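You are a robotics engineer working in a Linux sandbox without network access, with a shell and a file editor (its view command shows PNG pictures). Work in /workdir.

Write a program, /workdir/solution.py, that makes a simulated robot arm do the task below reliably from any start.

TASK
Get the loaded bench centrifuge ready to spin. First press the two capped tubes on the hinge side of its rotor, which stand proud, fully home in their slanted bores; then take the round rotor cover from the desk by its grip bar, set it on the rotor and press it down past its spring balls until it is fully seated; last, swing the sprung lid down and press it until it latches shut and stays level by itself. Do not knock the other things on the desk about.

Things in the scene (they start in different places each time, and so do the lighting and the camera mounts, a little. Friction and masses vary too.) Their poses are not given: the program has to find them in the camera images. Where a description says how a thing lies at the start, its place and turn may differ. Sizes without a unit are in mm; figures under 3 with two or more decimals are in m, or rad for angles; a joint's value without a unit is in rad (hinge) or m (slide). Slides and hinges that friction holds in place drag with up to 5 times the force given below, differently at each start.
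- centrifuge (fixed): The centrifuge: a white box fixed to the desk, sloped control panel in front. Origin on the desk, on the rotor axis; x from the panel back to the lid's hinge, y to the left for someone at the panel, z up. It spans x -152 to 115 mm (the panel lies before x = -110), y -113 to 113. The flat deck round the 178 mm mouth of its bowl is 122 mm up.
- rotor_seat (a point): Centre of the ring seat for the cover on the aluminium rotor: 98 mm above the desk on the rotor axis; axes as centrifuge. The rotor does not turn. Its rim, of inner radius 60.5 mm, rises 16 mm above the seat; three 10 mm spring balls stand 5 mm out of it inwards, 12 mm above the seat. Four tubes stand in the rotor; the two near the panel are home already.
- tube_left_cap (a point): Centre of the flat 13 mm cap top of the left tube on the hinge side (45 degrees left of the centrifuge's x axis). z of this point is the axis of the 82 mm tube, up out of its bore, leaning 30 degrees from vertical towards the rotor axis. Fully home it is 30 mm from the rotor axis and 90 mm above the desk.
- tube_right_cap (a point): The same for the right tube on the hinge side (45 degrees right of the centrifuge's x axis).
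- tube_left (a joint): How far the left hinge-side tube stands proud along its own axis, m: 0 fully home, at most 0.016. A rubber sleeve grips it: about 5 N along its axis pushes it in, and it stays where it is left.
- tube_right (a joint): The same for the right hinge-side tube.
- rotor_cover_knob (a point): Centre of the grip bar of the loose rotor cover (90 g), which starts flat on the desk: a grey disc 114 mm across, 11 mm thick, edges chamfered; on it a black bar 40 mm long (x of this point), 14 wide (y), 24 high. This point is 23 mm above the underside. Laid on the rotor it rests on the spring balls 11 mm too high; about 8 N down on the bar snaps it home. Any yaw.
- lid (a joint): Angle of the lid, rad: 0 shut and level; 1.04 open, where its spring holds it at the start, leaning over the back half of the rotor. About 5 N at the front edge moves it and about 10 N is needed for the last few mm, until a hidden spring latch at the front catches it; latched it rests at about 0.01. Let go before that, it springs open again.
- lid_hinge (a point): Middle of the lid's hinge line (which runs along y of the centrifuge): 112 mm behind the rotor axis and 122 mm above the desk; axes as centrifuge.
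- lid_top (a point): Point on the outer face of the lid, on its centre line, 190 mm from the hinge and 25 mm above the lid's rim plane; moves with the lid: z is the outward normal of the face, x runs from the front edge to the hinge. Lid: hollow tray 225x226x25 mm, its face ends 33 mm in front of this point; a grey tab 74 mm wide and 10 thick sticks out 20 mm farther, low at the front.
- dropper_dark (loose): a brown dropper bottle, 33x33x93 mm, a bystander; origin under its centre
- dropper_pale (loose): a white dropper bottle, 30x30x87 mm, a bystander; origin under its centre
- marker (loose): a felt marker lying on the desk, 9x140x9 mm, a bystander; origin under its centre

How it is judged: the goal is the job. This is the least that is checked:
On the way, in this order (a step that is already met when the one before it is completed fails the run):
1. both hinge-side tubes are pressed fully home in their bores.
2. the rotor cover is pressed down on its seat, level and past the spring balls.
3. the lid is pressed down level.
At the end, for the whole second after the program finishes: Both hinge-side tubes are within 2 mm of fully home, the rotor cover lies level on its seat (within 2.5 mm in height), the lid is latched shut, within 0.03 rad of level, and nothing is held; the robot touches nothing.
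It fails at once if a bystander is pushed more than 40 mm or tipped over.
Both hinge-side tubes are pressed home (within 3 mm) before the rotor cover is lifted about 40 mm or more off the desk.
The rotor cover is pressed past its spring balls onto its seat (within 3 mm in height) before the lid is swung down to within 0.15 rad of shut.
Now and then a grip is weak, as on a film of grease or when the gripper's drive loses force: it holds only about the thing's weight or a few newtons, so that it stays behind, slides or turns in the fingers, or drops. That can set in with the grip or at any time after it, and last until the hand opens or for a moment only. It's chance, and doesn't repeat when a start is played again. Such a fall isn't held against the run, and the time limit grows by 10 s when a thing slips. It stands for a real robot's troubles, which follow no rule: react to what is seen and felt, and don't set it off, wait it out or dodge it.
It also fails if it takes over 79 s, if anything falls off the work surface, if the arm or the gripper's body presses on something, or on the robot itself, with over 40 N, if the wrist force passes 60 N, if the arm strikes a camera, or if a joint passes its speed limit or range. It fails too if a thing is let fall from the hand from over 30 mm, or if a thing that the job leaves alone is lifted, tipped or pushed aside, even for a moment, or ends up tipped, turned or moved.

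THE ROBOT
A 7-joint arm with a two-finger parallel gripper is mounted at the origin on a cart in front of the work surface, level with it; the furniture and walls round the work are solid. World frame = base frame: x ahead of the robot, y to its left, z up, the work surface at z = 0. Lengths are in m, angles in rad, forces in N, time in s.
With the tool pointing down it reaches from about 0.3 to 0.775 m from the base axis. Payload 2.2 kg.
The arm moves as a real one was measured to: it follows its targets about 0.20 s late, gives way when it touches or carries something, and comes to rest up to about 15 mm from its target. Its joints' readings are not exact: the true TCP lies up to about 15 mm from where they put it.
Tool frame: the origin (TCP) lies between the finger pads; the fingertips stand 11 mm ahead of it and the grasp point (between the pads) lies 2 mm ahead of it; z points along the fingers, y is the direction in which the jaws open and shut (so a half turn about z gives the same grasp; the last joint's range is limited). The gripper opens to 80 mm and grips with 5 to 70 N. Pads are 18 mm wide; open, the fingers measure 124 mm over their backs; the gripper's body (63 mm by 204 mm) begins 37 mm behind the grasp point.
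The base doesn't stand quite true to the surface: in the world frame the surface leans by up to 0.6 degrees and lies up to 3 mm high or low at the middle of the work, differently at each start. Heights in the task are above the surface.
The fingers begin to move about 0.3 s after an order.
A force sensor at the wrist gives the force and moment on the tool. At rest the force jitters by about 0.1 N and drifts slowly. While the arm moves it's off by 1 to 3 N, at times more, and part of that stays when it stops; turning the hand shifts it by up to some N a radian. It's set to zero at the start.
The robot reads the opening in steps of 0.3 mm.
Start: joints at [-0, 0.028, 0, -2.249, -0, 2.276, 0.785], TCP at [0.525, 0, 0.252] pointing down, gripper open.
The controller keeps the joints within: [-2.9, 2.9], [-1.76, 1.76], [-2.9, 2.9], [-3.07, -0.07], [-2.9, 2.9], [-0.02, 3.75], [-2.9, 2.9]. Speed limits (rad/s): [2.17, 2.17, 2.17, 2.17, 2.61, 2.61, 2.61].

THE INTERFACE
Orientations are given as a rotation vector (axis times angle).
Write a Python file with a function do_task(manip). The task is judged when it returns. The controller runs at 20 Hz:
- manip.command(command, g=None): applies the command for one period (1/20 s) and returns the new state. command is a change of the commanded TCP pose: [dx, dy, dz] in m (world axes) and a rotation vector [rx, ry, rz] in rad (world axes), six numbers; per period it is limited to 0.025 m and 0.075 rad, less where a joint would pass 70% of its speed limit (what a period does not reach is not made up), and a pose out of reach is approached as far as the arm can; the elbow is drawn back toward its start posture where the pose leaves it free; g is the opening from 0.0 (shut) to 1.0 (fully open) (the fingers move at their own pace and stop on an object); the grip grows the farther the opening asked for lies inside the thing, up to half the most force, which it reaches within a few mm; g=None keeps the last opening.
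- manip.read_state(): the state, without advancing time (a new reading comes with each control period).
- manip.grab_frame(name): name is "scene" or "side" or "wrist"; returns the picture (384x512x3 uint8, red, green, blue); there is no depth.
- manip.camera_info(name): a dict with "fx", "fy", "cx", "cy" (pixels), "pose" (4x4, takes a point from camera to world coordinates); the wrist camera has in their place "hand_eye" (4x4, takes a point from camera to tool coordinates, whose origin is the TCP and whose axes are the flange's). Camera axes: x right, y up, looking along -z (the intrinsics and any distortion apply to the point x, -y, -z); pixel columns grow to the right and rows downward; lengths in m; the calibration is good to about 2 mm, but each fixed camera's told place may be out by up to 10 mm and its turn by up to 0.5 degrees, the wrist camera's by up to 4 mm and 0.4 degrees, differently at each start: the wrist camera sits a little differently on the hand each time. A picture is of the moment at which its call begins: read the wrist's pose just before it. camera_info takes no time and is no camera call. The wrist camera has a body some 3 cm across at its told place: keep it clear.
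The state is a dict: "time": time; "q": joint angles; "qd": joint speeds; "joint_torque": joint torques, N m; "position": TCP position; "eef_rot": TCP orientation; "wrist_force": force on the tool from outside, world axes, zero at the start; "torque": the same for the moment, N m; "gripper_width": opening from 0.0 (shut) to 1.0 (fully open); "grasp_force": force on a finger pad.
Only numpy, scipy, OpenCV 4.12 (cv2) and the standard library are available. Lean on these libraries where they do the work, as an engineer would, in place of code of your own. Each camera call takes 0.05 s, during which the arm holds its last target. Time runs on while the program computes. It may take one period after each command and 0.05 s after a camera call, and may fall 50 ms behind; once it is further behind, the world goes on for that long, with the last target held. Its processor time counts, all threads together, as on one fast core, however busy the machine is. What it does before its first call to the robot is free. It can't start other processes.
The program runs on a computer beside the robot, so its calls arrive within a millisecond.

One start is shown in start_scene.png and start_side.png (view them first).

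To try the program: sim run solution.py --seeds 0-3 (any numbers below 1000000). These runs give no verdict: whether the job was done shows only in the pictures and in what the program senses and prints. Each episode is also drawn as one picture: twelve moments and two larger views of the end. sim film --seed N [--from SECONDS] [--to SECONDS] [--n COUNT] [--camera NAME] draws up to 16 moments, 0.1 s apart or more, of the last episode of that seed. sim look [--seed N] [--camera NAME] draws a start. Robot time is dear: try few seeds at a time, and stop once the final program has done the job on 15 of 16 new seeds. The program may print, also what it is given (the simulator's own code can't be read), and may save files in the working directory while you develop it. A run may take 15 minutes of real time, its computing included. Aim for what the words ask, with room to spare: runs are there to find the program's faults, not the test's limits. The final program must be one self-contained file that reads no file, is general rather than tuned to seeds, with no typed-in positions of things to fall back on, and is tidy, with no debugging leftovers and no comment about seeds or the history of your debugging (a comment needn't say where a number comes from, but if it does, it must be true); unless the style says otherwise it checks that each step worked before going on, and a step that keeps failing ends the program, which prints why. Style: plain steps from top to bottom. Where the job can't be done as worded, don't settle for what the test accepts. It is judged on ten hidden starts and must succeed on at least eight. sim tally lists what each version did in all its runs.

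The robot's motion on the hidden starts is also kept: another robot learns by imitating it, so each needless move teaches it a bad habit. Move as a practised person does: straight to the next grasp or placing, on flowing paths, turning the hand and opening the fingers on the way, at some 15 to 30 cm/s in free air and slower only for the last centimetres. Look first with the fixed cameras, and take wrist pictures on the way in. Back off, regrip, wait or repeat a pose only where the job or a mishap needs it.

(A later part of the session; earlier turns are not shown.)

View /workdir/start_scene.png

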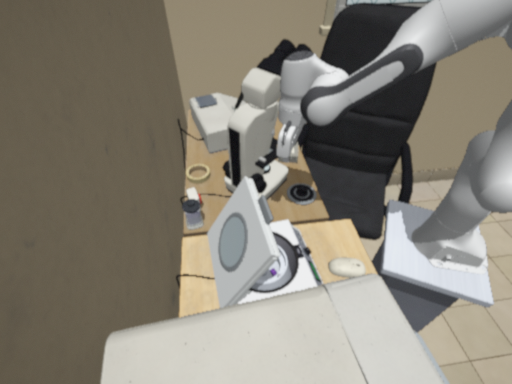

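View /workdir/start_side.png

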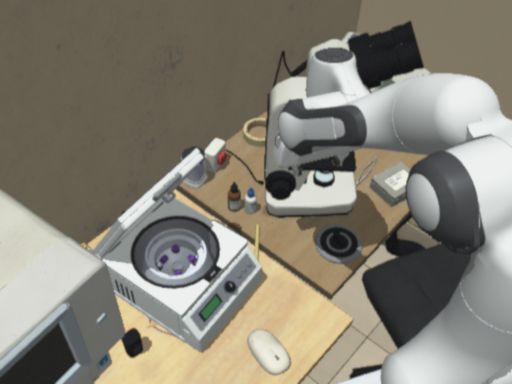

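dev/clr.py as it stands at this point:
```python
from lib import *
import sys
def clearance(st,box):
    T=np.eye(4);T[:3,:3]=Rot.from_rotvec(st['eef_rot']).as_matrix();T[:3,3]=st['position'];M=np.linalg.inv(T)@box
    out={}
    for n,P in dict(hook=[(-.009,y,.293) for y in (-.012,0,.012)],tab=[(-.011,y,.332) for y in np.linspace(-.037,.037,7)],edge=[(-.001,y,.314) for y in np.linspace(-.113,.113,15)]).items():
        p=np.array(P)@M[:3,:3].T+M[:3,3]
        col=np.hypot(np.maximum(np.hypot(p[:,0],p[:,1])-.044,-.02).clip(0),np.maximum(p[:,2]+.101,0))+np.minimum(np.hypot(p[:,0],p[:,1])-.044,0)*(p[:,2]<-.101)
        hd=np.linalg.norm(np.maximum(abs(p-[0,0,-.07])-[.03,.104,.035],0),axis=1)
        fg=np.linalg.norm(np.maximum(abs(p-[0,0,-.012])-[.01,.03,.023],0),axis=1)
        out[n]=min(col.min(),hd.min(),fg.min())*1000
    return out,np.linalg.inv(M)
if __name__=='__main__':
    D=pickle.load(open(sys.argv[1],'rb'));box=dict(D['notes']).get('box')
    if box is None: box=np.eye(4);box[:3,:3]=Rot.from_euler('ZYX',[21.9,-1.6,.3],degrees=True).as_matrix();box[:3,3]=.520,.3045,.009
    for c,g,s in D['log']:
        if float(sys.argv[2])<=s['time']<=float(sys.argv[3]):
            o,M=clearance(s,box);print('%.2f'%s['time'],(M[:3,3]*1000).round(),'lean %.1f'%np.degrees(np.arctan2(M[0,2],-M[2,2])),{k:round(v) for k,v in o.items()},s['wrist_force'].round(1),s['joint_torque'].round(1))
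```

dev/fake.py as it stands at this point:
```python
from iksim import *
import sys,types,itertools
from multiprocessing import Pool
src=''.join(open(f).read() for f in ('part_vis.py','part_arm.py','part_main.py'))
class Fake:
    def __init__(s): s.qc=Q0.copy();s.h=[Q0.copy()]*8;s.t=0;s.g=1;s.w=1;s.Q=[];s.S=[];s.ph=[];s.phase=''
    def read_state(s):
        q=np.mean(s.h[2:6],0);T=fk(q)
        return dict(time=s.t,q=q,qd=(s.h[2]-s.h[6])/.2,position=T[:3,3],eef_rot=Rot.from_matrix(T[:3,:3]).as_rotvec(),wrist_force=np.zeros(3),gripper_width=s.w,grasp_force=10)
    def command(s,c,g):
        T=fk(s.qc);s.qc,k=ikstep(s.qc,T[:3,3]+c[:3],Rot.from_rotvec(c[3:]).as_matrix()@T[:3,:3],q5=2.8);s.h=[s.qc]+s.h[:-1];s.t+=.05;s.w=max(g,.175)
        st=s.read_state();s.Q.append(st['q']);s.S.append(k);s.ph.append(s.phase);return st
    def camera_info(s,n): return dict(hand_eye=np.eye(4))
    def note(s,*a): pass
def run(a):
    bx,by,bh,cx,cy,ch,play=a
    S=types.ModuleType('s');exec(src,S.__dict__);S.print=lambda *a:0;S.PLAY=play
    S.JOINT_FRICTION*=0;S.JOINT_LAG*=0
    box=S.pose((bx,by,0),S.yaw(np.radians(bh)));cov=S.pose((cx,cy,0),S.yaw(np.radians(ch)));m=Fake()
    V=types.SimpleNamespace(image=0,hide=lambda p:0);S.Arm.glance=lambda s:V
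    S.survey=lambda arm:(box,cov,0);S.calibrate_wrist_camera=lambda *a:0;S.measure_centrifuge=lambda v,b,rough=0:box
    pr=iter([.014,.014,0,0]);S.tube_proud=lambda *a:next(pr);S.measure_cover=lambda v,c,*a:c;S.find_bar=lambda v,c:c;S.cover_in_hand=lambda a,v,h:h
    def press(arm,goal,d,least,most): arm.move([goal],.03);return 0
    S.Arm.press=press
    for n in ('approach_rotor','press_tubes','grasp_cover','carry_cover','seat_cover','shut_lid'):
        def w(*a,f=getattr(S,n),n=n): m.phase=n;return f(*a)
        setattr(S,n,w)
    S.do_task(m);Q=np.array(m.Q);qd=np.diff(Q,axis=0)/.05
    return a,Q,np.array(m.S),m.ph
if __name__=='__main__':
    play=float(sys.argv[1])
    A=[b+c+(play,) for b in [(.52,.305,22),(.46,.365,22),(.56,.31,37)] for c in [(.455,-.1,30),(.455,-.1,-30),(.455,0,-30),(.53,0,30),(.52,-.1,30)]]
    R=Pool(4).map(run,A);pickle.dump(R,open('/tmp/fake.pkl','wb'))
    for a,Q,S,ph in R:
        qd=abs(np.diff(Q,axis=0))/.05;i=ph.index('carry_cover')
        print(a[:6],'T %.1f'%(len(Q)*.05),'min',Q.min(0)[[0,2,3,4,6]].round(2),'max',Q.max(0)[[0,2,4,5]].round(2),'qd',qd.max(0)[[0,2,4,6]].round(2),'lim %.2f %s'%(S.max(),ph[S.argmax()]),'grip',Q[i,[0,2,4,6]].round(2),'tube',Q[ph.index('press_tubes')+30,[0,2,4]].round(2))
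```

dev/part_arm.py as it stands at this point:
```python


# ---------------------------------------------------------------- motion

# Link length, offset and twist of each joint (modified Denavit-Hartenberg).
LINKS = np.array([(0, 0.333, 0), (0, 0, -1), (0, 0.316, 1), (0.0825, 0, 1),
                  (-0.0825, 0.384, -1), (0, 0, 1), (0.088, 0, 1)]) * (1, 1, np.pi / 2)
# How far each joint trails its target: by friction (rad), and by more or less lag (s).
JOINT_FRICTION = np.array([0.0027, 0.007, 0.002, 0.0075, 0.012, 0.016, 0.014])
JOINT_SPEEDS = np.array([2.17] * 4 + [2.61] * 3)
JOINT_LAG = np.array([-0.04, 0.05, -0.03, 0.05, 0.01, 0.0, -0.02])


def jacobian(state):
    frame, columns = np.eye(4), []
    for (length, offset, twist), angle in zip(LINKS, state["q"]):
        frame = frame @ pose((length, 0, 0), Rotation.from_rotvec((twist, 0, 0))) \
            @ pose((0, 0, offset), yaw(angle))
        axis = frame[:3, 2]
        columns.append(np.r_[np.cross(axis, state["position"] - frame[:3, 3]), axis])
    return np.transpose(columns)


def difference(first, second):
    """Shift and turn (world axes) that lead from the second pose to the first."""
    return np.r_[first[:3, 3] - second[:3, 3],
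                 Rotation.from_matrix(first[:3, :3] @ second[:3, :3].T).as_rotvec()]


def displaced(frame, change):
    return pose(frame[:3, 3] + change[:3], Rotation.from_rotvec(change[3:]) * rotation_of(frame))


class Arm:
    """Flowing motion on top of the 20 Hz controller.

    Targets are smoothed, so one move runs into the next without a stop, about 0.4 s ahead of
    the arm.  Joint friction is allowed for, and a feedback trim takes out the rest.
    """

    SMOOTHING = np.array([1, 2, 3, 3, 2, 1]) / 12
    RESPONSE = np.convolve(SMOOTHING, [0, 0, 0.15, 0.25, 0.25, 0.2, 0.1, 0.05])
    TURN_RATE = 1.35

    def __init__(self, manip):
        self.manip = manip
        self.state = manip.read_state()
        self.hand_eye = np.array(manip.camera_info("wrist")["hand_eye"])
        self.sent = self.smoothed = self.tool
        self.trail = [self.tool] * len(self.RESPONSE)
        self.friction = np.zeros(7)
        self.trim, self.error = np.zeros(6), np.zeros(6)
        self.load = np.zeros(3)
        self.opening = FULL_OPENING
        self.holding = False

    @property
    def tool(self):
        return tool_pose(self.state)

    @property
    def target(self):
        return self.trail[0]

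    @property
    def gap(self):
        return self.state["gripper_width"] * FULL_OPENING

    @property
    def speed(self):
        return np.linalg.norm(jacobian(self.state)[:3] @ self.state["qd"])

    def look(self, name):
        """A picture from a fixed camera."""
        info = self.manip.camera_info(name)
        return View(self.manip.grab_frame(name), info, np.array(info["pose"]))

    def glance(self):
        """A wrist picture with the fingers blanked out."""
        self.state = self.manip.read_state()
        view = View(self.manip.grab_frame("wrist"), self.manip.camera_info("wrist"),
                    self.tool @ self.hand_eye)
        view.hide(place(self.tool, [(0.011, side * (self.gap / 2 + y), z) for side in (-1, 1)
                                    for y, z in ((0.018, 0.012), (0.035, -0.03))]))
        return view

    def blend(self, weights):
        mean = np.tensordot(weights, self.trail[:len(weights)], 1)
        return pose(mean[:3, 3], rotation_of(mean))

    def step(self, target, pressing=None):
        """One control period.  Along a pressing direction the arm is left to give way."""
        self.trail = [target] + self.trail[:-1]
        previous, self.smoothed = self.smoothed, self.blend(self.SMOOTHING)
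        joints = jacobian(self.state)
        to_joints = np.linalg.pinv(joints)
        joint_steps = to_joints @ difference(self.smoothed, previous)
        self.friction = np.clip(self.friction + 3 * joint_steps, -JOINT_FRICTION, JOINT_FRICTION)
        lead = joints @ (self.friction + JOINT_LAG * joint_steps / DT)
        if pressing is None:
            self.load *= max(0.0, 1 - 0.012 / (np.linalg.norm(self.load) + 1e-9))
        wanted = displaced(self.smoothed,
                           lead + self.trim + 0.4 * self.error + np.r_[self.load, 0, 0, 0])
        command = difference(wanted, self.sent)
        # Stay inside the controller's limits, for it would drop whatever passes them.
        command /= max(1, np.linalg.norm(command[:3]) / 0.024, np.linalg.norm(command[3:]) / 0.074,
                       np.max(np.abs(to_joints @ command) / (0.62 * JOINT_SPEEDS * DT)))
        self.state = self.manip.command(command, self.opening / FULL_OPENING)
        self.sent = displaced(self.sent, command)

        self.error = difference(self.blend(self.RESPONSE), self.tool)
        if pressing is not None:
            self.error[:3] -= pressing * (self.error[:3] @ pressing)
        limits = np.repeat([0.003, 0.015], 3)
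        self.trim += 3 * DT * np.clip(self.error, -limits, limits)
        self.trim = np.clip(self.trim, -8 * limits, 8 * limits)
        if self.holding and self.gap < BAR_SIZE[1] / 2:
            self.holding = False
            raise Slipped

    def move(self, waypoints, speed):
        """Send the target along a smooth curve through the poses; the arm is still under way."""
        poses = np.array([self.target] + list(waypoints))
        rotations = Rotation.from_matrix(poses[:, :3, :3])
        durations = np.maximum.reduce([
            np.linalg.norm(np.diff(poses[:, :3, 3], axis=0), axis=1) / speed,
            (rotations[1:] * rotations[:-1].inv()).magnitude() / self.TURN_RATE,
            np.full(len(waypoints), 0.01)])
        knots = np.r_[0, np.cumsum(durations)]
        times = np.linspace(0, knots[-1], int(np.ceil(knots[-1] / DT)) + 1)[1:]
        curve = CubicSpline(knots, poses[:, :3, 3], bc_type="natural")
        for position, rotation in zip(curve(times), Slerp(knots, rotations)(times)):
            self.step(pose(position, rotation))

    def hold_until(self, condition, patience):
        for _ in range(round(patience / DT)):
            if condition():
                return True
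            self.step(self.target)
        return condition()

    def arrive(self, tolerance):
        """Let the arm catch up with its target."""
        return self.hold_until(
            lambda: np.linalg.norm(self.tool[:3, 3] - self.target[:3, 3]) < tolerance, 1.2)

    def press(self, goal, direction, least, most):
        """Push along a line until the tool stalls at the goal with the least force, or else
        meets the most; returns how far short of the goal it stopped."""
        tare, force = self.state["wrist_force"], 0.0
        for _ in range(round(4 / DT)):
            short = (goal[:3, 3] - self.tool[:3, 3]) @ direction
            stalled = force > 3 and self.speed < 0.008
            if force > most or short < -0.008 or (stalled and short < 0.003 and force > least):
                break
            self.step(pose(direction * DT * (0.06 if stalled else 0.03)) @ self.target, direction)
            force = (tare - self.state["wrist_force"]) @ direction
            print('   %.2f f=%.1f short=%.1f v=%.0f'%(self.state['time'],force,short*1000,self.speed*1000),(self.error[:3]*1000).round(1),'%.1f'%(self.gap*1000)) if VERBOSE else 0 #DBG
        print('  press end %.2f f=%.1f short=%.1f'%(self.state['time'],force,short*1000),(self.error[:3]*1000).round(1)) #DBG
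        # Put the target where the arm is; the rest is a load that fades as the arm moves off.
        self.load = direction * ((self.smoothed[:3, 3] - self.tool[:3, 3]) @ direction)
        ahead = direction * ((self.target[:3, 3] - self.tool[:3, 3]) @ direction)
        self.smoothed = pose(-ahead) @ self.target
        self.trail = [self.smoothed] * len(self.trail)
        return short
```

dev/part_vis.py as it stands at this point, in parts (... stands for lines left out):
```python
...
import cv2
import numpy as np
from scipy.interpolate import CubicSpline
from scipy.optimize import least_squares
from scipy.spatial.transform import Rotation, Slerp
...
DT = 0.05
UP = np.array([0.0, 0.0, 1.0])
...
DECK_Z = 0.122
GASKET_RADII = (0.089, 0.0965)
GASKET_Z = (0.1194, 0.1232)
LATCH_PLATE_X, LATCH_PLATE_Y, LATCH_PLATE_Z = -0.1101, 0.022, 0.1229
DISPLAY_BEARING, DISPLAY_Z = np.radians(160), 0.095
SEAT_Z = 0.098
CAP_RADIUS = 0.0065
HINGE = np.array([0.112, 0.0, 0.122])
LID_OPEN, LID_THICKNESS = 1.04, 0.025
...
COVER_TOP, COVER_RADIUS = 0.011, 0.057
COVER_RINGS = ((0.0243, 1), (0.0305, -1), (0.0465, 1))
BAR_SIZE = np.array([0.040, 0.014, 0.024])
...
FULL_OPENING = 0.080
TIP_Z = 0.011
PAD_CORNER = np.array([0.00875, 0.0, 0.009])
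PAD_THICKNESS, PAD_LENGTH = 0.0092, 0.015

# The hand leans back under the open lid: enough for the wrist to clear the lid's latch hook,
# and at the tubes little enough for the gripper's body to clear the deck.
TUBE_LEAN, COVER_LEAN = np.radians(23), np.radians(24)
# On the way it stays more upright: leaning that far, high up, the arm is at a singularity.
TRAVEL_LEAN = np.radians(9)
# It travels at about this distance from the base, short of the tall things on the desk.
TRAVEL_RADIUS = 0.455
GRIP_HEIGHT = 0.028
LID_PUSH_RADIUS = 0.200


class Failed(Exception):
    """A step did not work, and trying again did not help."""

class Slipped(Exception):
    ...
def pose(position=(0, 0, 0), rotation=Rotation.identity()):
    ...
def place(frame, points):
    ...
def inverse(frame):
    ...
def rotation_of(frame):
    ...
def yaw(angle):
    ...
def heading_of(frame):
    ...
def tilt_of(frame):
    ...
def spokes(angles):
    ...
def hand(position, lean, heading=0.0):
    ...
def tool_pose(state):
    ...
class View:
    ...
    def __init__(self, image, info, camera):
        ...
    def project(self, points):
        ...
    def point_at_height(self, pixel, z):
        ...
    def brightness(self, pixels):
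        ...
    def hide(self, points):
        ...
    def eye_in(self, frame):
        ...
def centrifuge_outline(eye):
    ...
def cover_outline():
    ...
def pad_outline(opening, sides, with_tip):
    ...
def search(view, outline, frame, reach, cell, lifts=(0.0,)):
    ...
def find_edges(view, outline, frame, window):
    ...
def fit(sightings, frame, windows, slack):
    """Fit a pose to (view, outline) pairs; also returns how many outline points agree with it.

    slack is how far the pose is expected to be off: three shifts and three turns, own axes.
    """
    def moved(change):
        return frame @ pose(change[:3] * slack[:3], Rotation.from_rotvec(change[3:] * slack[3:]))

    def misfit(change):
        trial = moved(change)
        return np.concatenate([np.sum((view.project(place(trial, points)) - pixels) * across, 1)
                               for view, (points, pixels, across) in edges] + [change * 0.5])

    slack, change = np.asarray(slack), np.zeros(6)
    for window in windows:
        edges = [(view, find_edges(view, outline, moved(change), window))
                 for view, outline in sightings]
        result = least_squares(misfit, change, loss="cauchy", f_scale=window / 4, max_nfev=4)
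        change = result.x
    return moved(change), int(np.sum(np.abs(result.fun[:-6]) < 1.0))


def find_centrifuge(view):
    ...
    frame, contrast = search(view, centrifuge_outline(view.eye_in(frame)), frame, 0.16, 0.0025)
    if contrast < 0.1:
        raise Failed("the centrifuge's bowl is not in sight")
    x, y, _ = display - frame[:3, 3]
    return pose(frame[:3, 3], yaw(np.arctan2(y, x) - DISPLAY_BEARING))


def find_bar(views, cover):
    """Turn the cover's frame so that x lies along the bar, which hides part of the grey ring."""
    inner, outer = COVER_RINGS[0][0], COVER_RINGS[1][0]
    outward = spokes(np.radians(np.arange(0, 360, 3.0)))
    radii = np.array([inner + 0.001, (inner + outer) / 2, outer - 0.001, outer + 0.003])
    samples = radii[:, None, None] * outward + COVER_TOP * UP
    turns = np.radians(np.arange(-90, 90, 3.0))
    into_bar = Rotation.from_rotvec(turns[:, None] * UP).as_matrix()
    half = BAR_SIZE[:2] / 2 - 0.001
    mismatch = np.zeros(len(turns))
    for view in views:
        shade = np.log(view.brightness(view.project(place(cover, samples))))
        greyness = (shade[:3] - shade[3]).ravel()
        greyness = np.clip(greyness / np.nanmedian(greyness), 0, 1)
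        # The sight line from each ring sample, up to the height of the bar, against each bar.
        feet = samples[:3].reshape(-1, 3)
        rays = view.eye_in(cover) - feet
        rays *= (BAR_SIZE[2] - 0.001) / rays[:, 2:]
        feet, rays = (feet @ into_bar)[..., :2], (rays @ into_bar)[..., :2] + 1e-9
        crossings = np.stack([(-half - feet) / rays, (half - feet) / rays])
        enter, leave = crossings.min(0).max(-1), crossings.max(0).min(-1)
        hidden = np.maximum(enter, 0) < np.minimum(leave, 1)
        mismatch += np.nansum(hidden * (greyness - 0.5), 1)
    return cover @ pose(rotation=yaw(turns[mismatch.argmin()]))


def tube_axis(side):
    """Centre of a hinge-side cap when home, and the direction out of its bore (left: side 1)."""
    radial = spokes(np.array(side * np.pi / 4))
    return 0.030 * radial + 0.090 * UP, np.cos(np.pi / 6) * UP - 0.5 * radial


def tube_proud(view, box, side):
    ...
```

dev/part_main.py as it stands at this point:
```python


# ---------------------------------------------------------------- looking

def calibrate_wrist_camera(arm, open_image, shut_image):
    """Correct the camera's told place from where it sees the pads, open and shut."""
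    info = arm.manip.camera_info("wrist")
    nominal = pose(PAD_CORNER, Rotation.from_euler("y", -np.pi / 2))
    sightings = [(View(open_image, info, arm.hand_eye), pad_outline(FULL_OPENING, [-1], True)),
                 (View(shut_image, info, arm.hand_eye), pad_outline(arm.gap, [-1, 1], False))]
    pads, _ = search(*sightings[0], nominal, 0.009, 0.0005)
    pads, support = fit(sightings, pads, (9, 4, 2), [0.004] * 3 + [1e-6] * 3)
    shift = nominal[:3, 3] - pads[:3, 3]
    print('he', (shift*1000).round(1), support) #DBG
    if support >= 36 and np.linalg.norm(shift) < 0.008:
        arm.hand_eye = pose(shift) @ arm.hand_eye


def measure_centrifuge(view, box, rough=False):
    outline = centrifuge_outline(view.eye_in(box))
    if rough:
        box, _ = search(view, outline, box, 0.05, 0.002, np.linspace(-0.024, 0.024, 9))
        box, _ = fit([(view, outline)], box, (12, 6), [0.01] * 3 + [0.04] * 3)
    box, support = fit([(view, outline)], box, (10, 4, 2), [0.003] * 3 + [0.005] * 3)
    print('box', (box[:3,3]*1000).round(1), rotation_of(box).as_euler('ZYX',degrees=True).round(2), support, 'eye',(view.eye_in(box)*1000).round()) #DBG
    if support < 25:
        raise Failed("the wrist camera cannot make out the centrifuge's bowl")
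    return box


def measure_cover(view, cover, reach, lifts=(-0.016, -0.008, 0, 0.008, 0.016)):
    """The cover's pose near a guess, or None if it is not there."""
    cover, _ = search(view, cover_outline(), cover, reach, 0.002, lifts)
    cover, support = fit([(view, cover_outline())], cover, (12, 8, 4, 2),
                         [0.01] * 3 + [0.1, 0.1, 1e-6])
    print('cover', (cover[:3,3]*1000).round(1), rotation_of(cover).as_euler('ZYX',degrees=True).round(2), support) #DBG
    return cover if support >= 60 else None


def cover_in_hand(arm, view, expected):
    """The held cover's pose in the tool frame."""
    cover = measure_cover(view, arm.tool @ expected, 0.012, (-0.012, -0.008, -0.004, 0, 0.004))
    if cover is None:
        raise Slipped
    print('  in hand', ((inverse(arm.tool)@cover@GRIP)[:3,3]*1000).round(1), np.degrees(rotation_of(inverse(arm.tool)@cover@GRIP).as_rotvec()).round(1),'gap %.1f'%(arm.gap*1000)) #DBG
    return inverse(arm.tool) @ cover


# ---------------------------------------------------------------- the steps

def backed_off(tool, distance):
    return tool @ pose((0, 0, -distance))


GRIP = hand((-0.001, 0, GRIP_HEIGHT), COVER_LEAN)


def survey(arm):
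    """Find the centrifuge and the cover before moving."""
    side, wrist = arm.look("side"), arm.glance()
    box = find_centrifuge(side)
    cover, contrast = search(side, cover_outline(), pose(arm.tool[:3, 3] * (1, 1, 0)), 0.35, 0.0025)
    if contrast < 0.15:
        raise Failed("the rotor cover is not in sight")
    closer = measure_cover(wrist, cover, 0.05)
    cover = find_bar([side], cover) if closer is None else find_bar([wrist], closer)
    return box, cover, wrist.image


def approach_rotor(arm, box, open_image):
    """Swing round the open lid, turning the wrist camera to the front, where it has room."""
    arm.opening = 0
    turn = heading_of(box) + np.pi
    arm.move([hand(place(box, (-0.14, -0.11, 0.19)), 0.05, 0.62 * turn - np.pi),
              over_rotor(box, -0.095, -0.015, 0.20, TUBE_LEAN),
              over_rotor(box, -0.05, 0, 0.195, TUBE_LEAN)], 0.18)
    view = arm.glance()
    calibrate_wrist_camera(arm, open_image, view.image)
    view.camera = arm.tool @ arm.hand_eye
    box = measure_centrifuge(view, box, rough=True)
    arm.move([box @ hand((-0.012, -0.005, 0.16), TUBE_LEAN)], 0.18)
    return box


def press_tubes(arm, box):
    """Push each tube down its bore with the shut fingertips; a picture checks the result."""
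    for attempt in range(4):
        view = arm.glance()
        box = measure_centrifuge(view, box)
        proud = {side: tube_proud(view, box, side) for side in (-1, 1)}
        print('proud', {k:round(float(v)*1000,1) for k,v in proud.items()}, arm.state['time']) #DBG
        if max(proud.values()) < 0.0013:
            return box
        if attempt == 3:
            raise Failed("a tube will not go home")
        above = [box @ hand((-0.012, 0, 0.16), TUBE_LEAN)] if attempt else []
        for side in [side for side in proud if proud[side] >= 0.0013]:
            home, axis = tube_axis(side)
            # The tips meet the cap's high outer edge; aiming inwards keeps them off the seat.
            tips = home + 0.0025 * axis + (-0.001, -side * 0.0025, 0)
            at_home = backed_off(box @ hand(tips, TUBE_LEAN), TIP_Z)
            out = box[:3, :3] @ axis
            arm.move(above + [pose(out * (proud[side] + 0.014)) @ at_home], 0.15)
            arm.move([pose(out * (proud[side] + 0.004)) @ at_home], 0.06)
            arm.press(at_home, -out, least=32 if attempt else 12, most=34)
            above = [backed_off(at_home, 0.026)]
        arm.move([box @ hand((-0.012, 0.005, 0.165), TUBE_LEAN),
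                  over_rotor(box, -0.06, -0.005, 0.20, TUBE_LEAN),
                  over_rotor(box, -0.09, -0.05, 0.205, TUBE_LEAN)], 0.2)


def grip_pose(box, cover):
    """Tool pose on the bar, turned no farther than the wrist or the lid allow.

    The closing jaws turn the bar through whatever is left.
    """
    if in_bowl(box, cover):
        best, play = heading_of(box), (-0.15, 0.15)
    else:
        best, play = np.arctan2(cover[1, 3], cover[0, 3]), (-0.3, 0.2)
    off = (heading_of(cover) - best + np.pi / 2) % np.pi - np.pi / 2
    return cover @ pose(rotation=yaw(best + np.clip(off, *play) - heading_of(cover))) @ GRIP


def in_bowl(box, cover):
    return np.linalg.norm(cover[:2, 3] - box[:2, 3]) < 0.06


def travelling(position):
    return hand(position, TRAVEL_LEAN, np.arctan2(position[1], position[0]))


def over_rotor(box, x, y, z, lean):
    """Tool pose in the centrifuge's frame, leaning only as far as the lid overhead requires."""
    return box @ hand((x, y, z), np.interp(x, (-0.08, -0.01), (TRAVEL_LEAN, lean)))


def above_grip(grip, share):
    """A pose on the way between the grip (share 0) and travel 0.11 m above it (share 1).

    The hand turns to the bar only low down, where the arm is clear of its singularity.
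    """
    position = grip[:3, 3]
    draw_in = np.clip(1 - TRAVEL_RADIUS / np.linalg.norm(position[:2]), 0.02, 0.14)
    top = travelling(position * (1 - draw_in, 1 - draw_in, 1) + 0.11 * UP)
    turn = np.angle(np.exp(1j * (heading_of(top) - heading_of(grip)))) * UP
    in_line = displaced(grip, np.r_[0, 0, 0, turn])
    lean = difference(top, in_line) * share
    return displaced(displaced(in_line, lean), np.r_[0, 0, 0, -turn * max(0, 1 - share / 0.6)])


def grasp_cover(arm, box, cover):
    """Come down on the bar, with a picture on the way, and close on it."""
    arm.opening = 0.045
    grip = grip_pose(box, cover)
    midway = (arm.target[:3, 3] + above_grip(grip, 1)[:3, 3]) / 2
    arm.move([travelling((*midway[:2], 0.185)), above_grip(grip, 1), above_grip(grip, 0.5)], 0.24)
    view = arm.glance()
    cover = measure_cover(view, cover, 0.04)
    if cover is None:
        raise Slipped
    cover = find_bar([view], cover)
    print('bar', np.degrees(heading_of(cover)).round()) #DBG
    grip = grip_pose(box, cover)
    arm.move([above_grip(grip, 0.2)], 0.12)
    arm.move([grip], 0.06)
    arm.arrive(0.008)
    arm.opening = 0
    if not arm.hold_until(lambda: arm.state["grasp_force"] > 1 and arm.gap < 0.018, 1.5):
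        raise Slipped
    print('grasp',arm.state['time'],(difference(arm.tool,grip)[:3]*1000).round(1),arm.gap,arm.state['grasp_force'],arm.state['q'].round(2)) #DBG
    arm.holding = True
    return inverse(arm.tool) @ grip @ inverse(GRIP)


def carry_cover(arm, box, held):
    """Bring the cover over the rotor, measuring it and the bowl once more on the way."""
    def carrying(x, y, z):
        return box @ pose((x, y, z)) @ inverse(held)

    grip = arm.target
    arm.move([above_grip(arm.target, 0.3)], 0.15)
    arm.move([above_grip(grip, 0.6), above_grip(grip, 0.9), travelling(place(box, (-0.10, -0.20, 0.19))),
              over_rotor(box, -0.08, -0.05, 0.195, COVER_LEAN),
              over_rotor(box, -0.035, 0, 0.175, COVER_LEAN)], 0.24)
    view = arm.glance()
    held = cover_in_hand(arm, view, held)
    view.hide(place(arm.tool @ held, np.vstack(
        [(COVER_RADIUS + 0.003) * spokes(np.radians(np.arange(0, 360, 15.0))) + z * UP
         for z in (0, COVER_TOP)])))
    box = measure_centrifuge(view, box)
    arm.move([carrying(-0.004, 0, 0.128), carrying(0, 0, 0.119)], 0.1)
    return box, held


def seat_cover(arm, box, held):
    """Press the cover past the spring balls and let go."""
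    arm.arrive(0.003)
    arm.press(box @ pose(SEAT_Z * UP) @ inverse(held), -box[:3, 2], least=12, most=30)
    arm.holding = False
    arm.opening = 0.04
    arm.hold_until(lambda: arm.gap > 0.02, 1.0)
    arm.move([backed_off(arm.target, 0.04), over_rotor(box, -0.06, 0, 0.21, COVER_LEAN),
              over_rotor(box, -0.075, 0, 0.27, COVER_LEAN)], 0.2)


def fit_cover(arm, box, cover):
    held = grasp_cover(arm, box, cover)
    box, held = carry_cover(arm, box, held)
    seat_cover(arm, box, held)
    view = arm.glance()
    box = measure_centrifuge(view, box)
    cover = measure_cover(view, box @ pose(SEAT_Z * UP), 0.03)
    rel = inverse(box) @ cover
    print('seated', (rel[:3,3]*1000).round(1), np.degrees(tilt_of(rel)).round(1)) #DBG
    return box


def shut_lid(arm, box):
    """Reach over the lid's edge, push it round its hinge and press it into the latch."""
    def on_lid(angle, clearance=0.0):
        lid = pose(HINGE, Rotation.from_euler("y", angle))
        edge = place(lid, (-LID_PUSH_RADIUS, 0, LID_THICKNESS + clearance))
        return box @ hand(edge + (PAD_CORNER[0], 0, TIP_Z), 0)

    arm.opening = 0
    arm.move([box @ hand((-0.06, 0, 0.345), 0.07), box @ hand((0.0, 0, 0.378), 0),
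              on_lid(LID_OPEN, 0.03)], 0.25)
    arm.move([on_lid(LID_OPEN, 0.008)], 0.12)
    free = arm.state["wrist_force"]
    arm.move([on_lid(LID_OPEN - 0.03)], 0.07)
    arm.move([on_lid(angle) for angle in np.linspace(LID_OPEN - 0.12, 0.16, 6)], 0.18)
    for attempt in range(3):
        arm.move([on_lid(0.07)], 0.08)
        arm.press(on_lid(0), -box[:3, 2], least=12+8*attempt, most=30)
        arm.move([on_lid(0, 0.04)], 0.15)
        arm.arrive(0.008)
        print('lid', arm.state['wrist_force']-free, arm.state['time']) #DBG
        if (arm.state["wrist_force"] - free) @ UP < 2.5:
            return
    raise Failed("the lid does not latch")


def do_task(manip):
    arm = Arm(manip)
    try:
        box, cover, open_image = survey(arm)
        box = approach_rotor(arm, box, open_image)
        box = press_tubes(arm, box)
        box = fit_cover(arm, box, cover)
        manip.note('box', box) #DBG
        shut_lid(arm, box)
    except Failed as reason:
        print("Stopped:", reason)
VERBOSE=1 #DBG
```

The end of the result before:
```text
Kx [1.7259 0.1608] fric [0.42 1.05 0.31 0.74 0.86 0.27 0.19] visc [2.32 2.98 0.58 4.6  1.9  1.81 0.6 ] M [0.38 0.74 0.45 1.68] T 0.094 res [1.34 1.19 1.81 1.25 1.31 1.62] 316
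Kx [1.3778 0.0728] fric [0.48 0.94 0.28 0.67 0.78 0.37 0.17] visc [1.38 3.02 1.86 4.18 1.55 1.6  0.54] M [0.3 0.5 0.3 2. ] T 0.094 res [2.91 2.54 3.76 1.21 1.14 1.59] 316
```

```bash
cd /workdir/dev; python3 - <<'E'
s=open('part_arm.py').read()
a=s.index('# How far each joint trails');b=s.index('def jacobian')
s=s[:a]+'''JOINT_SPEEDS = np.array([2.17] * 4 + [2.61] * 3)
# How the arm trails its target: springs at the joints and at the tool, against friction and
# drag in the joints.  MEAN_LAG is the part of the drag's effect that is left as a plain delay.
JOINT_SPRINGS, TOOL_SPRING = np.array([40, 30, 50, 25, 35, 25, 10]), 170
JOINT_FRICTION = np.array([0.35, 0.9, 0.25, 0.65, 0.7, 0.25, 0.17])
JOINT_DRAG = np.array([1.9, 3.0, 1.2, 4.4, 1.7, 1.7, 0.6])
MEAN_LAG = 0.07


'''+s[b:]
a=s.index('        joint_steps = to_joints');b=s.index('        if pressing is None:\n            self.load')
s=s[:a]+'''        velocity = difference(self.smoothed, previous) / DT
        joint_velocity = to_joints @ velocity
        self.sliding = np.clip(self.sliding + joint_velocity * DT / 0.003, -1, 1)
        springs = np.diag(JOINT_SPRINGS) + TOOL_SPRING * joints[:3].T @ joints[:3]
        resistance = JOINT_FRICTION * self.sliding + JOINT_DRAG * joint_velocity
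        lead = joints @ np.linalg.solve(springs, resistance) - MEAN_LAG * velocity
'''+s[b:]
s=s.replace("self.friction = np.zeros(7)","self.sliding = np.zeros(7)").replace("[0, 0, 0.15, 0.25, 0.25, 0.2, 0.1, 0.05]","[0, 0, 0.05, 0.2, 0.35, 0.3, 0.1]").replace("[1, 2, 3, 3, 2, 1]) / 12","[1, 2, 3, 4, 3, 2, 1]) / 16")
s=s.replace("force > most or short < -0.008 or","force > most or")
s=s.replace('''        if self.holding and''','''        if pressing is None and not self.load.any() \\
                and np.linalg.norm(self.state["wrist_force"]) > 38:
            raise Failed("the hand ran into something")
        if self.holding and''')
open('part_arm.py','w').write(s)
s=open('part_vis.py').read()
s=s.replace("np.radians(23), np.radians(24)","np.radians(23), np.radians(25)").replace("GRIP_HEIGHT = 0.028","GRIP_POINT = (-0.003, 0, 0.028)").replace("np.abs(result.fun[:-6]) < 1.0","np.abs(result.fun[:-6]) < 1.5")
open('part_vis.py','w').write(s)
E
cat > part_main.py <<'E'


# ---------------------------------------------------------------- looking

def calibrate_wrist_camera(arm, open_image, shut_image):
    """Correct the camera's told place from where it sees the pads, open and shut."""
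    info = arm.manip.camera_info("wrist")
    nominal = pose(PAD_CORNER, Rotation.from_euler("y", -np.pi / 2))
    sightings = [(View(open_image, info, arm.hand_eye), pad_outline(FULL_OPENING, [-1], True)),
                 (View(shut_image, info, arm.hand_eye), pad_outline(arm.gap, [-1, 1], False))]
    pads, _ = search(*sightings[0], nominal, 0.009, 0.0005)
    pads, support = fit(sightings, pads, (9, 4, 2), [0.004] * 3 + [1e-6] * 3)
    shift = nominal[:3, 3] - pads[:3, 3]
    print('he', (shift*1000).round(1), support) #DBG
    if support >= 36 and np.linalg.norm(shift) < 0.008:
        arm.hand_eye = pose(shift) @ arm.hand_eye


def measure_centrifuge(view, box, rough=False):
    """The centrifuge's pose from a wrist picture and an earlier, maybe rough, estimate."""
    outline = centrifuge_outline(view.eye_in(box))
    if rough:
        box, _ = search(view, outline, box, 0.05, 0.002, np.linspace(-0.024, 0.024, 9))
        box, _ = fit([(view, outline)], box, (12, 6), [0.01] * 3 + [0.04] * 3)
    box, support = fit([(view, outline)], box, (12, 5, 2), [0.003] * 3 + [0.005] * 3)
    print('box', (box[:3,3]*1000).round(1), rotation_of(box).as_euler('ZYX',degrees=True).round(2), support, 'eye',(view.eye_in(box)*1000).round()) #DBG
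    if support < 35:
        raise Failed("the wrist camera cannot make out the centrifuge's bowl")
    return box


def measure_cover(view, cover, reach, lifts=(-0.016, -0.008, 0, 0.008, 0.016)):
    """The cover's pose near a guess, or None if it is not there."""
    cover, _ = search(view, cover_outline(), cover, reach, 0.002, lifts)
    cover, support = fit([(view, cover_outline())], cover, (12, 8, 4, 2),
                         [0.01] * 3 + [0.1, 0.1, 1e-6])
    print('cover', (cover[:3,3]*1000).round(1), rotation_of(cover).as_euler('ZYX',degrees=True).round(2), support) #DBG
    return cover if support >= 55 else None


def measure_in_hand(arm, view, held):
    """The held cover's pose in the tool frame; it may have slid or swung between the pads."""
    for swing in (0, 0.25, -0.25, 0.5, -0.5):
        guess = arm.tool @ pose(rotation=Rotation.from_euler("y", swing)) @ held
        cover = measure_cover(view, guess, 0.014, (-0.012, -0.008, -0.004, 0, 0.004))
        if cover is not None:
            print('  tcp in cover', ((inverse(cover)@arm.tool)[:3,3]*1000).round(1), 'lean %.1f'%np.degrees(np.pi-tilt_of(inverse(cover)@arm.tool)),'gap %.1f'%(arm.gap*1000)) #DBG
            return inverse(arm.tool) @ cover
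    return held


def measure_past_cover(view, box, cover):
    """Update the centrifuge's place from what shows of it beside the held cover."""
    edge = (COVER_RADIUS + 0.002) * spokes(np.radians(np.arange(0, 360, 15.0)))
    view.hide(place(cover, np.vstack([edge, edge + COVER_TOP * UP])))
    update, support = fit([(view, centrifuge_outline(view.eye_in(box)))], box, (12, 5, 2),
                          [0.002] * 3 + [0.001] * 3)
    print('past', (difference(update,box)[:3]@box[:3,:3]*1000).round(1), support, 'eye',(view.eye_in(box)*1000).round()) #DBG
    trusted = support >= 20 and np.linalg.norm(difference(update, box)[:3]) < 0.006
    return update if trusted else box


def spot_cover(view, near):
    """The cover's rough pose on the desk, from a fixed camera."""
    cover, contrast = search(view, cover_outline(), pose(near * (1, 1, 0)), 0.35, 0.0025)
    print('spot', contrast) #DBG
    if contrast < 0.2:
        raise Failed("the rotor cover is not in sight, or not lying bar up")
    return find_bar(view, cover)


# ---------------------------------------------------------------- poses of the hand

def backed_off(tool, distance):
    return tool @ pose((0, 0, -distance))


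def bearing_of(position):
    return np.arctan2(position[1], position[0])


def travelling(position):
    return hand(position, TRAVEL_LEAN, bearing_of(position))


def over_rotor(box, x, y, z, lean=TUBE_LEAN):
    """Tool pose in the centrifuge's frame, leaning only as far as the lid overhead requires."""
    return box @ hand((x, y, z), np.interp(x, (-0.10, -0.025), (TRAVEL_LEAN, lean)))


def in_bowl(box, frame):
    return np.linalg.norm(frame[:2, 3] - box[:2, 3]) < 0.06


def grip_pose(box, cover):
    """Tool pose on the bar, turned no farther than the wrist or the lid allow.

    The closing jaws turn the bar through whatever is left.
    """
    if in_bowl(box, cover):
        best, play, lean = heading_of(box), (-0.1, 0.1), STEEPEST_LEAN
    else:
        best, play, lean = bearing_of(cover[:, 3]), (-0.3, 0.2), COVER_LEAN
    off = (heading_of(cover) - best + np.pi / 2) % np.pi - np.pi / 2
    turn = yaw(best + np.clip(off, *play) - heading_of(cover))
    return cover @ pose(rotation=turn) @ hand(GRIP_POINT, lean)


def above_grip(box, grip, share):
    """A pose on the way between the grip (share 0) and free travel above it (share 1).

    The hand turns to the bar only low down, where the arm is clear of its singularity.
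    """
    if in_bowl(box, grip):
        return backed_off(grip, 0.08 * share)
    position = grip[:3, 3]
    draw_in = np.clip(1 - TRAVEL_RADIUS / np.linalg.norm(position[:2]), 0.02, 0.14)
    top = travelling(position * (1 - draw_in, 1 - draw_in, 1) + 0.11 * UP)
    turn = np.angle(np.exp(1j * (heading_of(top) - heading_of(grip)))) * UP
    in_line = displaced(grip, np.r_[0, 0, 0, turn])
    between = displaced(in_line, share * difference(top, in_line))
    return displaced(between, np.r_[0, 0, 0, -turn * max(0, 1 - share / 0.6)])


def holding_cover(box, held, x, z):
    """Tool pose that holds the cover on the centre line, as level as the hand's lean allows."""
    level = np.arctan2(-held[0, 2], -held[2, 2])
    lean = np.clip(level, TUBE_LEAN, STEEPEST_LEAN)
    droop = COVER_RADIUS * np.sin(abs(level - lean)) if z > SEAT_Z else 0
    return box @ hand((x, 0, z + droop), lean) @ pose(-held[:3, 3])


# ---------------------------------------------------------------- the steps

def survey(arm):
    """Find the centrifuge and the cover before moving."""
    side, wrist = arm.look("side"), arm.glance()
    box = find_centrifuge(side)
    cover = spot_cover(side, arm.tool[:3, 3])
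    closer = measure_cover(wrist, cover, 0.05)
    return box, cover if closer is None else find_bar(wrist, closer), wrist.image


def approach_rotor(arm, box, open_image):
    """Swing round the open lid, turning the wrist camera to the front, where it has room."""
    arm.opening = 0
    turn = heading_of(box) + np.pi
    arm.move([hand(place(box, (-0.14, -0.11, 0.19)), 0.05, 0.64 * turn - np.pi),
              over_rotor(box, -0.10, -0.015, 0.20), over_rotor(box, -0.055, 0, 0.195)], 0.16)
    view = arm.glance()
    calibrate_wrist_camera(arm, open_image, view.image)
    view.camera = arm.tool @ arm.hand_eye
    box = measure_centrifuge(view, box, rough=True)
    arm.move([over_rotor(box, -0.03, -0.003, 0.175), over_rotor(box, -0.011, -0.006, 0.145)], 0.14)
    return box


def press_tubes(arm, box):
    """Push each tube down its bore with the shut fingertips; a picture checks the result."""
    for attempt in range(4):
        view = arm.glance()
        box = measure_centrifuge(view, box)
        proud = {side: tube_proud(view, box, side) for side in (-1, 1)}
        print('proud', {k:round(float(v)*1000,1) for k,v in proud.items()}, arm.state['time']) #DBG
        if max(proud.values()) < 0.0013:
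            return box
        if attempt == 3:
            raise Failed("a tube will not go home")
        way_in = [over_rotor(box, -0.03, 0, 0.17)] if attempt else []
        for side in [side for side in proud if proud[side] >= 0.0013]:
            home, axis = tube_axis(side)
            # The tips meet the cap's high outer edge; aiming inwards keeps them off the seat.
            tips = home + 0.0025 * axis + (-0.001, -side * 0.0025, 0)
            at_home = backed_off(box @ hand(tips, TUBE_LEAN), TIP_Z)
            out = box[:3, :3] @ axis
            arm.move(way_in + [pose(out * (proud[side] + 0.014)) @ at_home], 0.11)
            arm.move([pose(out * (proud[side] + 0.005)) @ at_home], 0.05)
            arm.press(at_home, -out, least=32 if attempt else 12, most=34)
            way_in = [over_rotor(box, -0.002, side * 0.012, 0.125)]
        arm.move(way_in, 0.13)
        arm.move([over_rotor(box, -0.038, 0.004, 0.172), over_rotor(box, -0.075, -0.012, 0.195),
                  over_rotor(box, -0.095, -0.05, 0.20)], 0.2)


def grasp_cover(arm, box, cover):
    """Come down on the bar, with pictures on the way, and close on it."""
    arm.opening = 0.045
    grip = grip_pose(box, cover)
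    top = above_grip(box, grip, 1)
    midway = (arm.target[:3, 3] + top[:3, 3]) / 2
    far = np.linalg.norm(midway[:2] - top[:2, 3]) > 0.08
    arm.move([travelling((*midway[:2], 0.185))] * int(far) + [top, above_grip(box, grip, 0.6)], 0.24)
    for share, speed in ((0.2, 0.13), (0, 0.06)):
        view = arm.glance()
        cover = measure_cover(view, cover, 0.04)
        if cover is None:
            raise Slipped
        cover = find_bar(view, cover)
        print('bar', np.degrees(heading_of(cover)).round()) #DBG
        grip = grip_pose(box, cover)
        arm.move([above_grip(box, grip, share)], speed)
    arm.arrive(0.008)
    arm.opening = 0
    if not arm.hold_until(lambda: arm.state["grasp_force"] > 0.3 and arm.gap < 0.017, 1.5) \
            and not 0.010 < arm.gap < 0.030:
        raise Slipped
    print('grasp',arm.state['time'],(difference(arm.tool,grip)[:3]*1000).round(1),arm.gap,arm.state['grasp_force'],arm.state['q'].round(2)) #DBG
    arm.holding = True
    return inverse(arm.tool) @ cover


def carry_cover(arm, box, held):
    """Bring the cover over the rotor, measuring it and the bowl once more on the way."""
    grip = arm.target
    if in_bowl(box, grip):
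        arm.move([backed_off(grip, 0.015)], 0.06)
    else:
        arm.move([above_grip(box, grip, 0.3)], 0.14)
        path = [above_grip(box, grip, 0.6), above_grip(box, grip, 0.9)]
        if place(inverse(box), grip[:3, 3])[1] < -0.24:
            path.append(travelling(place(box, (-0.105, -0.20, 0.19))))
        arm.move(path + [over_rotor(box, -0.085, -0.055, 0.195, COVER_LEAN),
                         over_rotor(box, -0.05, -0.008, 0.18, COVER_LEAN)], 0.22)
        arm.move([holding_cover(box, held, -0.02, 0.133)], 0.1)
    view = arm.glance()
    held = measure_in_hand(arm, view, held)
    box = measure_past_cover(view, box, arm.tool @ held)
    arm.move([holding_cover(box, held, -0.003, 0.124), holding_cover(box, held, 0, 0.118)], 0.06)
    return box, held


def seat_cover(arm, box, held):
    """Press the cover past the spring balls, let go and draw back."""
    arm.press(holding_cover(box, held, 0, SEAT_Z), -box[:3, 2], least=14, most=30)
    arm.holding = False
    arm.opening = 0.04
    arm.hold_until(lambda: arm.gap > 0.018, 1.0)
    arm.move([over_rotor(box, -0.022, 0, 0.157, COVER_LEAN)], 0.13)
    arm.move([over_rotor(box, -0.065, 0, 0.21), over_rotor(box, -0.078, 0, 0.27)], 0.2)


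def find_dropped_cover(arm, box):
    """Look down from above the place where the hand lost the cover."""
    lost = arm.tool[:3, 3] * (1, 1, 0)
    x, y, _ = place(inverse(box), lost)
    arm.opening = 0.045
    lookout = over_rotor(box, min(x - 0.02, -0.06), y, 0.20)
    arm.move([lookout if y > -0.1 else travelling(lookout[:3, 3])], 0.2)
    arm.arrive(0.015)
    view = arm.glance()
    cover = measure_cover(view, pose(lost), 0.15, np.arange(0, 0.14, 0.012))
    return spot_cover(arm.look("side"), lost) if cover is None else find_bar(view, cover)


def fit_cover(arm, box, cover):
    """Fetch the cover and seat it; if it slips or does not sit right, take it again."""
    for _ in range(4):
        try:
            held = grasp_cover(arm, box, cover)
            box, held = carry_cover(arm, box, held)
            seat_cover(arm, box, held)
        except Slipped:
            print("The cover is not in the hand; looking for it.")
            cover = find_dropped_cover(arm, box)
            continue
        view = arm.glance()
        box = measure_centrifuge(view, box)
        cover = measure_cover(view, box @ pose((0, 0, SEAT_Z + 0.008)), 0.04)
        if cover is None:
            raise Failed("the cover cannot be made out on the rotor")
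        on_rotor = inverse(box) @ cover
        print('seated', (on_rotor[:3,3]*1000).round(1), np.degrees(tilt_of(on_rotor)).round(1), arm.state['time']) #DBG
        if on_rotor[2, 3] < SEAT_Z + 0.0025 and tilt_of(on_rotor) < 0.04:
            return box
        print("The cover is not seated; taking it again.")
        cover = find_bar(view, cover)
    raise Failed("the cover could not be seated")


def shut_lid(arm, box):
    """Reach over the lid's edge, push it round its hinge and press it into the latch."""
    def on_lid(angle, clearance=0.0):
        lid = pose(HINGE, Rotation.from_euler("y", angle))
        edge = place(lid, (-LID_PUSH_RADIUS, 0, LID_THICKNESS + clearance))
        return box @ hand(edge + (PAD_CORNER[0], 0, TIP_Z), 0)

    arm.opening = 0
    arm.move([box @ hand((-0.06, 0, 0.345), 0.07), box @ hand((0.0, 0, 0.378), 0),
              on_lid(LID_OPEN, 0.03)], 0.25)
    arm.move([on_lid(LID_OPEN, 0.008)], 0.12)
    free = arm.state["wrist_force"]
    arm.move([on_lid(LID_OPEN - 0.03)], 0.07)
    arm.move([on_lid(angle) for angle in np.linspace(LID_OPEN - 0.12, 0.16, 6)], 0.18)
    for attempt in range(3):
        arm.move([on_lid(0.07)], 0.08)
        arm.press(on_lid(0), -box[:3, 2], least=12+8*attempt, most=30)
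        arm.move([on_lid(0, 0.04)], 0.15)
        arm.arrive(0.008)
        print('lid', arm.state['wrist_force']-free, arm.state['time']) #DBG
        if (arm.state["wrist_force"] - free) @ UP < 2.5:
            return
    raise Failed("the lid does not latch")


def do_task(manip):
    arm = Arm(manip)
    try:
        box, cover, open_image = survey(arm)
        box = approach_rotor(arm, box, open_image)
        box = press_tubes(arm, box)
        manip.note('box', box) #DBG
        box = fit_cover(arm, box, cover)
        shut_lid(arm, box)
    except Failed as reason:
        print("Stopped:", reason)
VERBOSE=1 #DBG
E
python3 - <<'E'
s=open('part_vis.py').read()
s=s.replace("TUBE_LEAN, COVER_LEAN = np.radians(23), np.radians(25)","TUBE_LEAN, COVER_LEAN, STEEPEST_LEAN = np.radians([23, 25, 33])")
a=s.index("def find_bar");b=s.index("def tube_axis")
s=s[:a]+'''def find_bar(view, cover):
    """Turn the cover's frame so that x lies along the bar, which hides part of the grey ring."""
    inner, outer = COVER_RINGS[0][0], COVER_RINGS[1][0]
    radii = np.array([inner + 0.001, (inner + outer) / 2, outer - 0.001, outer + 0.003])
    samples = radii[:, None, None] * spokes(np.radians(np.arange(0, 360, 3.0))) + COVER_TOP * UP
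    shade = np.log(view.brightness(view.project(place(cover, samples))))
    greyness = (shade[:3] - shade[3]).ravel()
    greyness = np.clip(greyness / np.nanmedian(greyness), 0, 1)
    # The sight line from each ring sample, up to the bar's height, against each turn of the bar.
    turns = np.radians(np.arange(-90, 90, 3.0))
    into_bar = Rotation.from_rotvec(turns[:, None] * UP).as_matrix()
    feet = samples[:3].reshape(-1, 3)
    rays = view.eye_in(cover) - feet
    rays *= (BAR_SIZE[2] - 0.001) / rays[:, 2:]
    feet, rays = (feet @ into_bar)[..., :2], (rays @ into_bar)[..., :2] + 1e-9
    half = BAR_SIZE[:2] / 2 - 0.001
    crossings = np.stack([(-half - feet) / rays, (half - feet) / rays])
    hidden = crossings.min(0).max(-1).clip(min=0) < crossings.max(0).min(-1).clip(max=1)
    mismatch = np.nansum(hidden * (greyness - 0.5), 1)
    return cover @ pose(rotation=yaw(turns[mismatch.argmin()]))


'''+s[b:]
open('part_vis.py','w').write(s)
s=open('fake.py').read()
s=s.replace("S.JOINT_FRICTION*=0;S.JOINT_LAG*=0","S.JOINT_FRICTION*=0;S.JOINT_DRAG*=0;S.MEAN_LAG=0;S.measure_past_cover=lambda v,b,c:b").replace("S.cover_in_hand","S.measure_in_hand").replace("S.measure_cover=lambda v,c,*a:c","S.measure_cover=lambda v,c,*a:c if c[2,3]<.05 else box@S.pose((0,0,.098))")
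s=s.replace("print(a[:6],","import clr;B=np.eye(4);B[:3,:3]=Rot.from_euler('z',a[2],degrees=True).as_matrix();B[:2,3]=a[:2];cl=[min(clr.clearance(dict(position=fk(q)[:3,3],eef_rot=Rot.from_matrix(fk(q)[:3,:3]).as_rotvec()),B)[0].values()) for q in Q];print(a[:6],[round(min(c for c,p in zip(cl,ph) if p==n)) for n in dict.fromkeys(ph) if n!='shut_lid'],")
open('fake.py','w').write(s)
E
python3 fake.py 0 | cut -c1-230
```

```text
(0.52, 0.305, 22, 0.455, -0.1, 30) [25, 8, 38, 17, 11] T 18.2 min [-0.6  -0.24 -2.69 -0.45 -2.77] max [0.61 0.35 0.35 3.58] qd [1.5  1.51 1.28 1.21] lim 1.60 carry_cover grip [-0.6   0.35  0.11 -2.77] tube [ 0.46 -0.01 -0.42]
(0.52, 0.305, 22, 0.455, -0.1, -30) [25, 8, 38, 17, 11] T 18.2 min [-0.07 -0.25 -2.69 -0.45 -2.51] max [0.61 0.21 0.4  3.57] qd [0.65 0.82 1.   1.21] lim 1.00 approach_rotor grip [-0.03 -0.04  0.4  -2.31] tube [ 0.46 -0.01 -0.42]
(0.52, 0.305, 22, 0.455, 0, -30) [25, 8, 38, 17, 11] T 17.4 min [ 0.   -0.14 -2.73 -0.45 -2.42] max [0.6  0.21 0.3  3.59] qd [0.38 0.49 0.69 1.21] lim 1.00 approach_rotor grip [ 0.25 -0.11  0.3  -2.21] tube [ 0.46 -0.01 -0.42]
(0.52, 0.305, 22, 0.53, 0, 30) [25, 8, 38, 20, 14] T 17.6 min [-0.27 -0.13 -2.67 -0.45 -2.67] max [0.61 0.24 0.18 3.45] qd [0.96 0.92 0.69 1.21] lim 1.00 approach_rotor grip [-0.26  0.23  0.03 -2.67] tube [ 0.46 -0.01 -0.42]
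(0.52, 0.305, 22, 0.52, -0.1, 30) [25, 8, 38, 20, 14] T 18.3 min [-0.49 -0.23 -2.7  -0.45 -2.77] max [0.61 0.29 0.3  3.46] qd [1.3  1.28 0.97 1.21] lim 1.00 approach_rotor grip [-0.49  0.29  0.13 -2.77] tube [ 0.46 -0.01 -0.42]
(0.46, 0.365, 22, 0.455, -0.1, 30) [25, 8, 38, 18, 12] T 18.9 min [-0.67 -0.39 -2.74 -0.73 -2.88] max [0.76 0.43 0.54 3.59] qd [1.52 1.52 1.66 1.38] lim 1.98 carry_cover grip [-0.67  0.43  0.18 -2.88] tube [ 0.65 -0.08 -0.66]
(0.46, 0.365, 22, 0.455, -0.1, -30) [25, 8, 38, 17, 11] T 18.7 min [-0.14 -0.42 -2.74 -0.68 -2.64] max [0.84 0.21 0.52 3.59] qd [1.3  1.52 1.61 1.18] lim 1.37 carry_cover grip [-0.12  0.08  0.52 -2.44] tube [ 0.65 -0.08 -0.66]
(0.46, 0.365, 22, 0.455, 0, -30) [25, 8, 38, 17, 11] T 17.9 min [ 0.   -0.32 -2.72 -0.68 -2.54] max [0.83 0.21 0.42 3.6 ] qd [1.02 1.23 1.27 1.18] lim 1.04 carry_cover grip [ 0.15  0.    0.42 -2.34] tube [ 0.65 -0.08 -0.66]
(0.46, 0.365, 22, 0.53, 0, 30) [25, 8, 38, 20, 14] T 18.2 min [-0.31 -0.27 -2.71 -0.68 -2.81] max [0.81 0.31 0.36 3.46] qd [1.41 1.41 1.13 1.18] lim 1.05 carry_cover grip [-0.31  0.31  0.18 -2.81] tube [ 0.65 -0.08 -0.66]
(0.46, 0.365, 22, 0.52, -0.1, 30) [25, 8, 38, 20, 14] T 18.9 min [-0.53 -0.37 -2.75 -0.68 -2.88] max [0.77 0.35 0.49 3.46] qd [1.48 1.48 1.49 1.18] lim 1.21 carry_cover grip [-0.52  0.35  0.25 -2.88] tube [ 0.65 -0.08 -0.66]
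(0.56, 0.31, 37, 0.455, -0.1, 30) [25, 8, 38, 17, 11] T 18.6 min [-0.43  0.   -2.7  -0.24 -2.58] max [0.32 0.42 0.04 3.58] qd [0.52 0.38 0.48 1.26] lim 1.00 approach_rotor grip [-0.42  0.13 -0.14 -2.51] tube [ 0.2   0.25 -0.23]
(0.56, 0.31, 37, 0.455, -0.1, -30) [25, 8, 38, 17, 11] T 18.6 min [-0.28 -0.25 -2.7  -0.24 -2.58] max [0.32 0.44 0.15 3.56] qd [1.17 1.04 0.78 1.26] lim 1.00 approach_rotor grip [ 0.13 -0.25  0.15 -2.06] tube [ 0.2   0.25 -0.23]
(0.56, 0.31, 37, 0.455, 0, -30) [25, 8, 38, 18, 11] T 17.6 min [-0.19 -0.33 -2.72 -0.24 -2.61] max [0.42 0.42 0.1  3.58] qd [1.48 1.46 1.07 1.26] lim 1.46 carry_cover grip [ 0.42 -0.33  0.06 -1.97] tube [ 0.2   0.25 -0.23]
(0.56, 0.31, 37, 0.53, 0, 30) [25, 8, 38, 20, 14] T 17.7 min [-0.18  0.   -2.66 -0.24 -2.61] max [0.32 0.42 0.09 3.46] qd [0.38 0.38 0.45 1.26] lim 1.00 approach_rotor grip [-0.18  0.1  -0.23 -2.42] tube [ 0.2   0.25 -0.23]
(0.56, 0.31, 37, 0.52, -0.1, 30) [25, 8, 38, 20, 14] T 18.8 min [-0.4   0.   -2.67 -0.24 -2.58] max [0.32 0.42 0.04 3.46] qd [0.43 0.33 0.35 1.26] lim 1.00 approach_rotor grip [-0.4   0.15 -0.14 -2.5 ] tube [ 0.2   0.25 -0.23]
```

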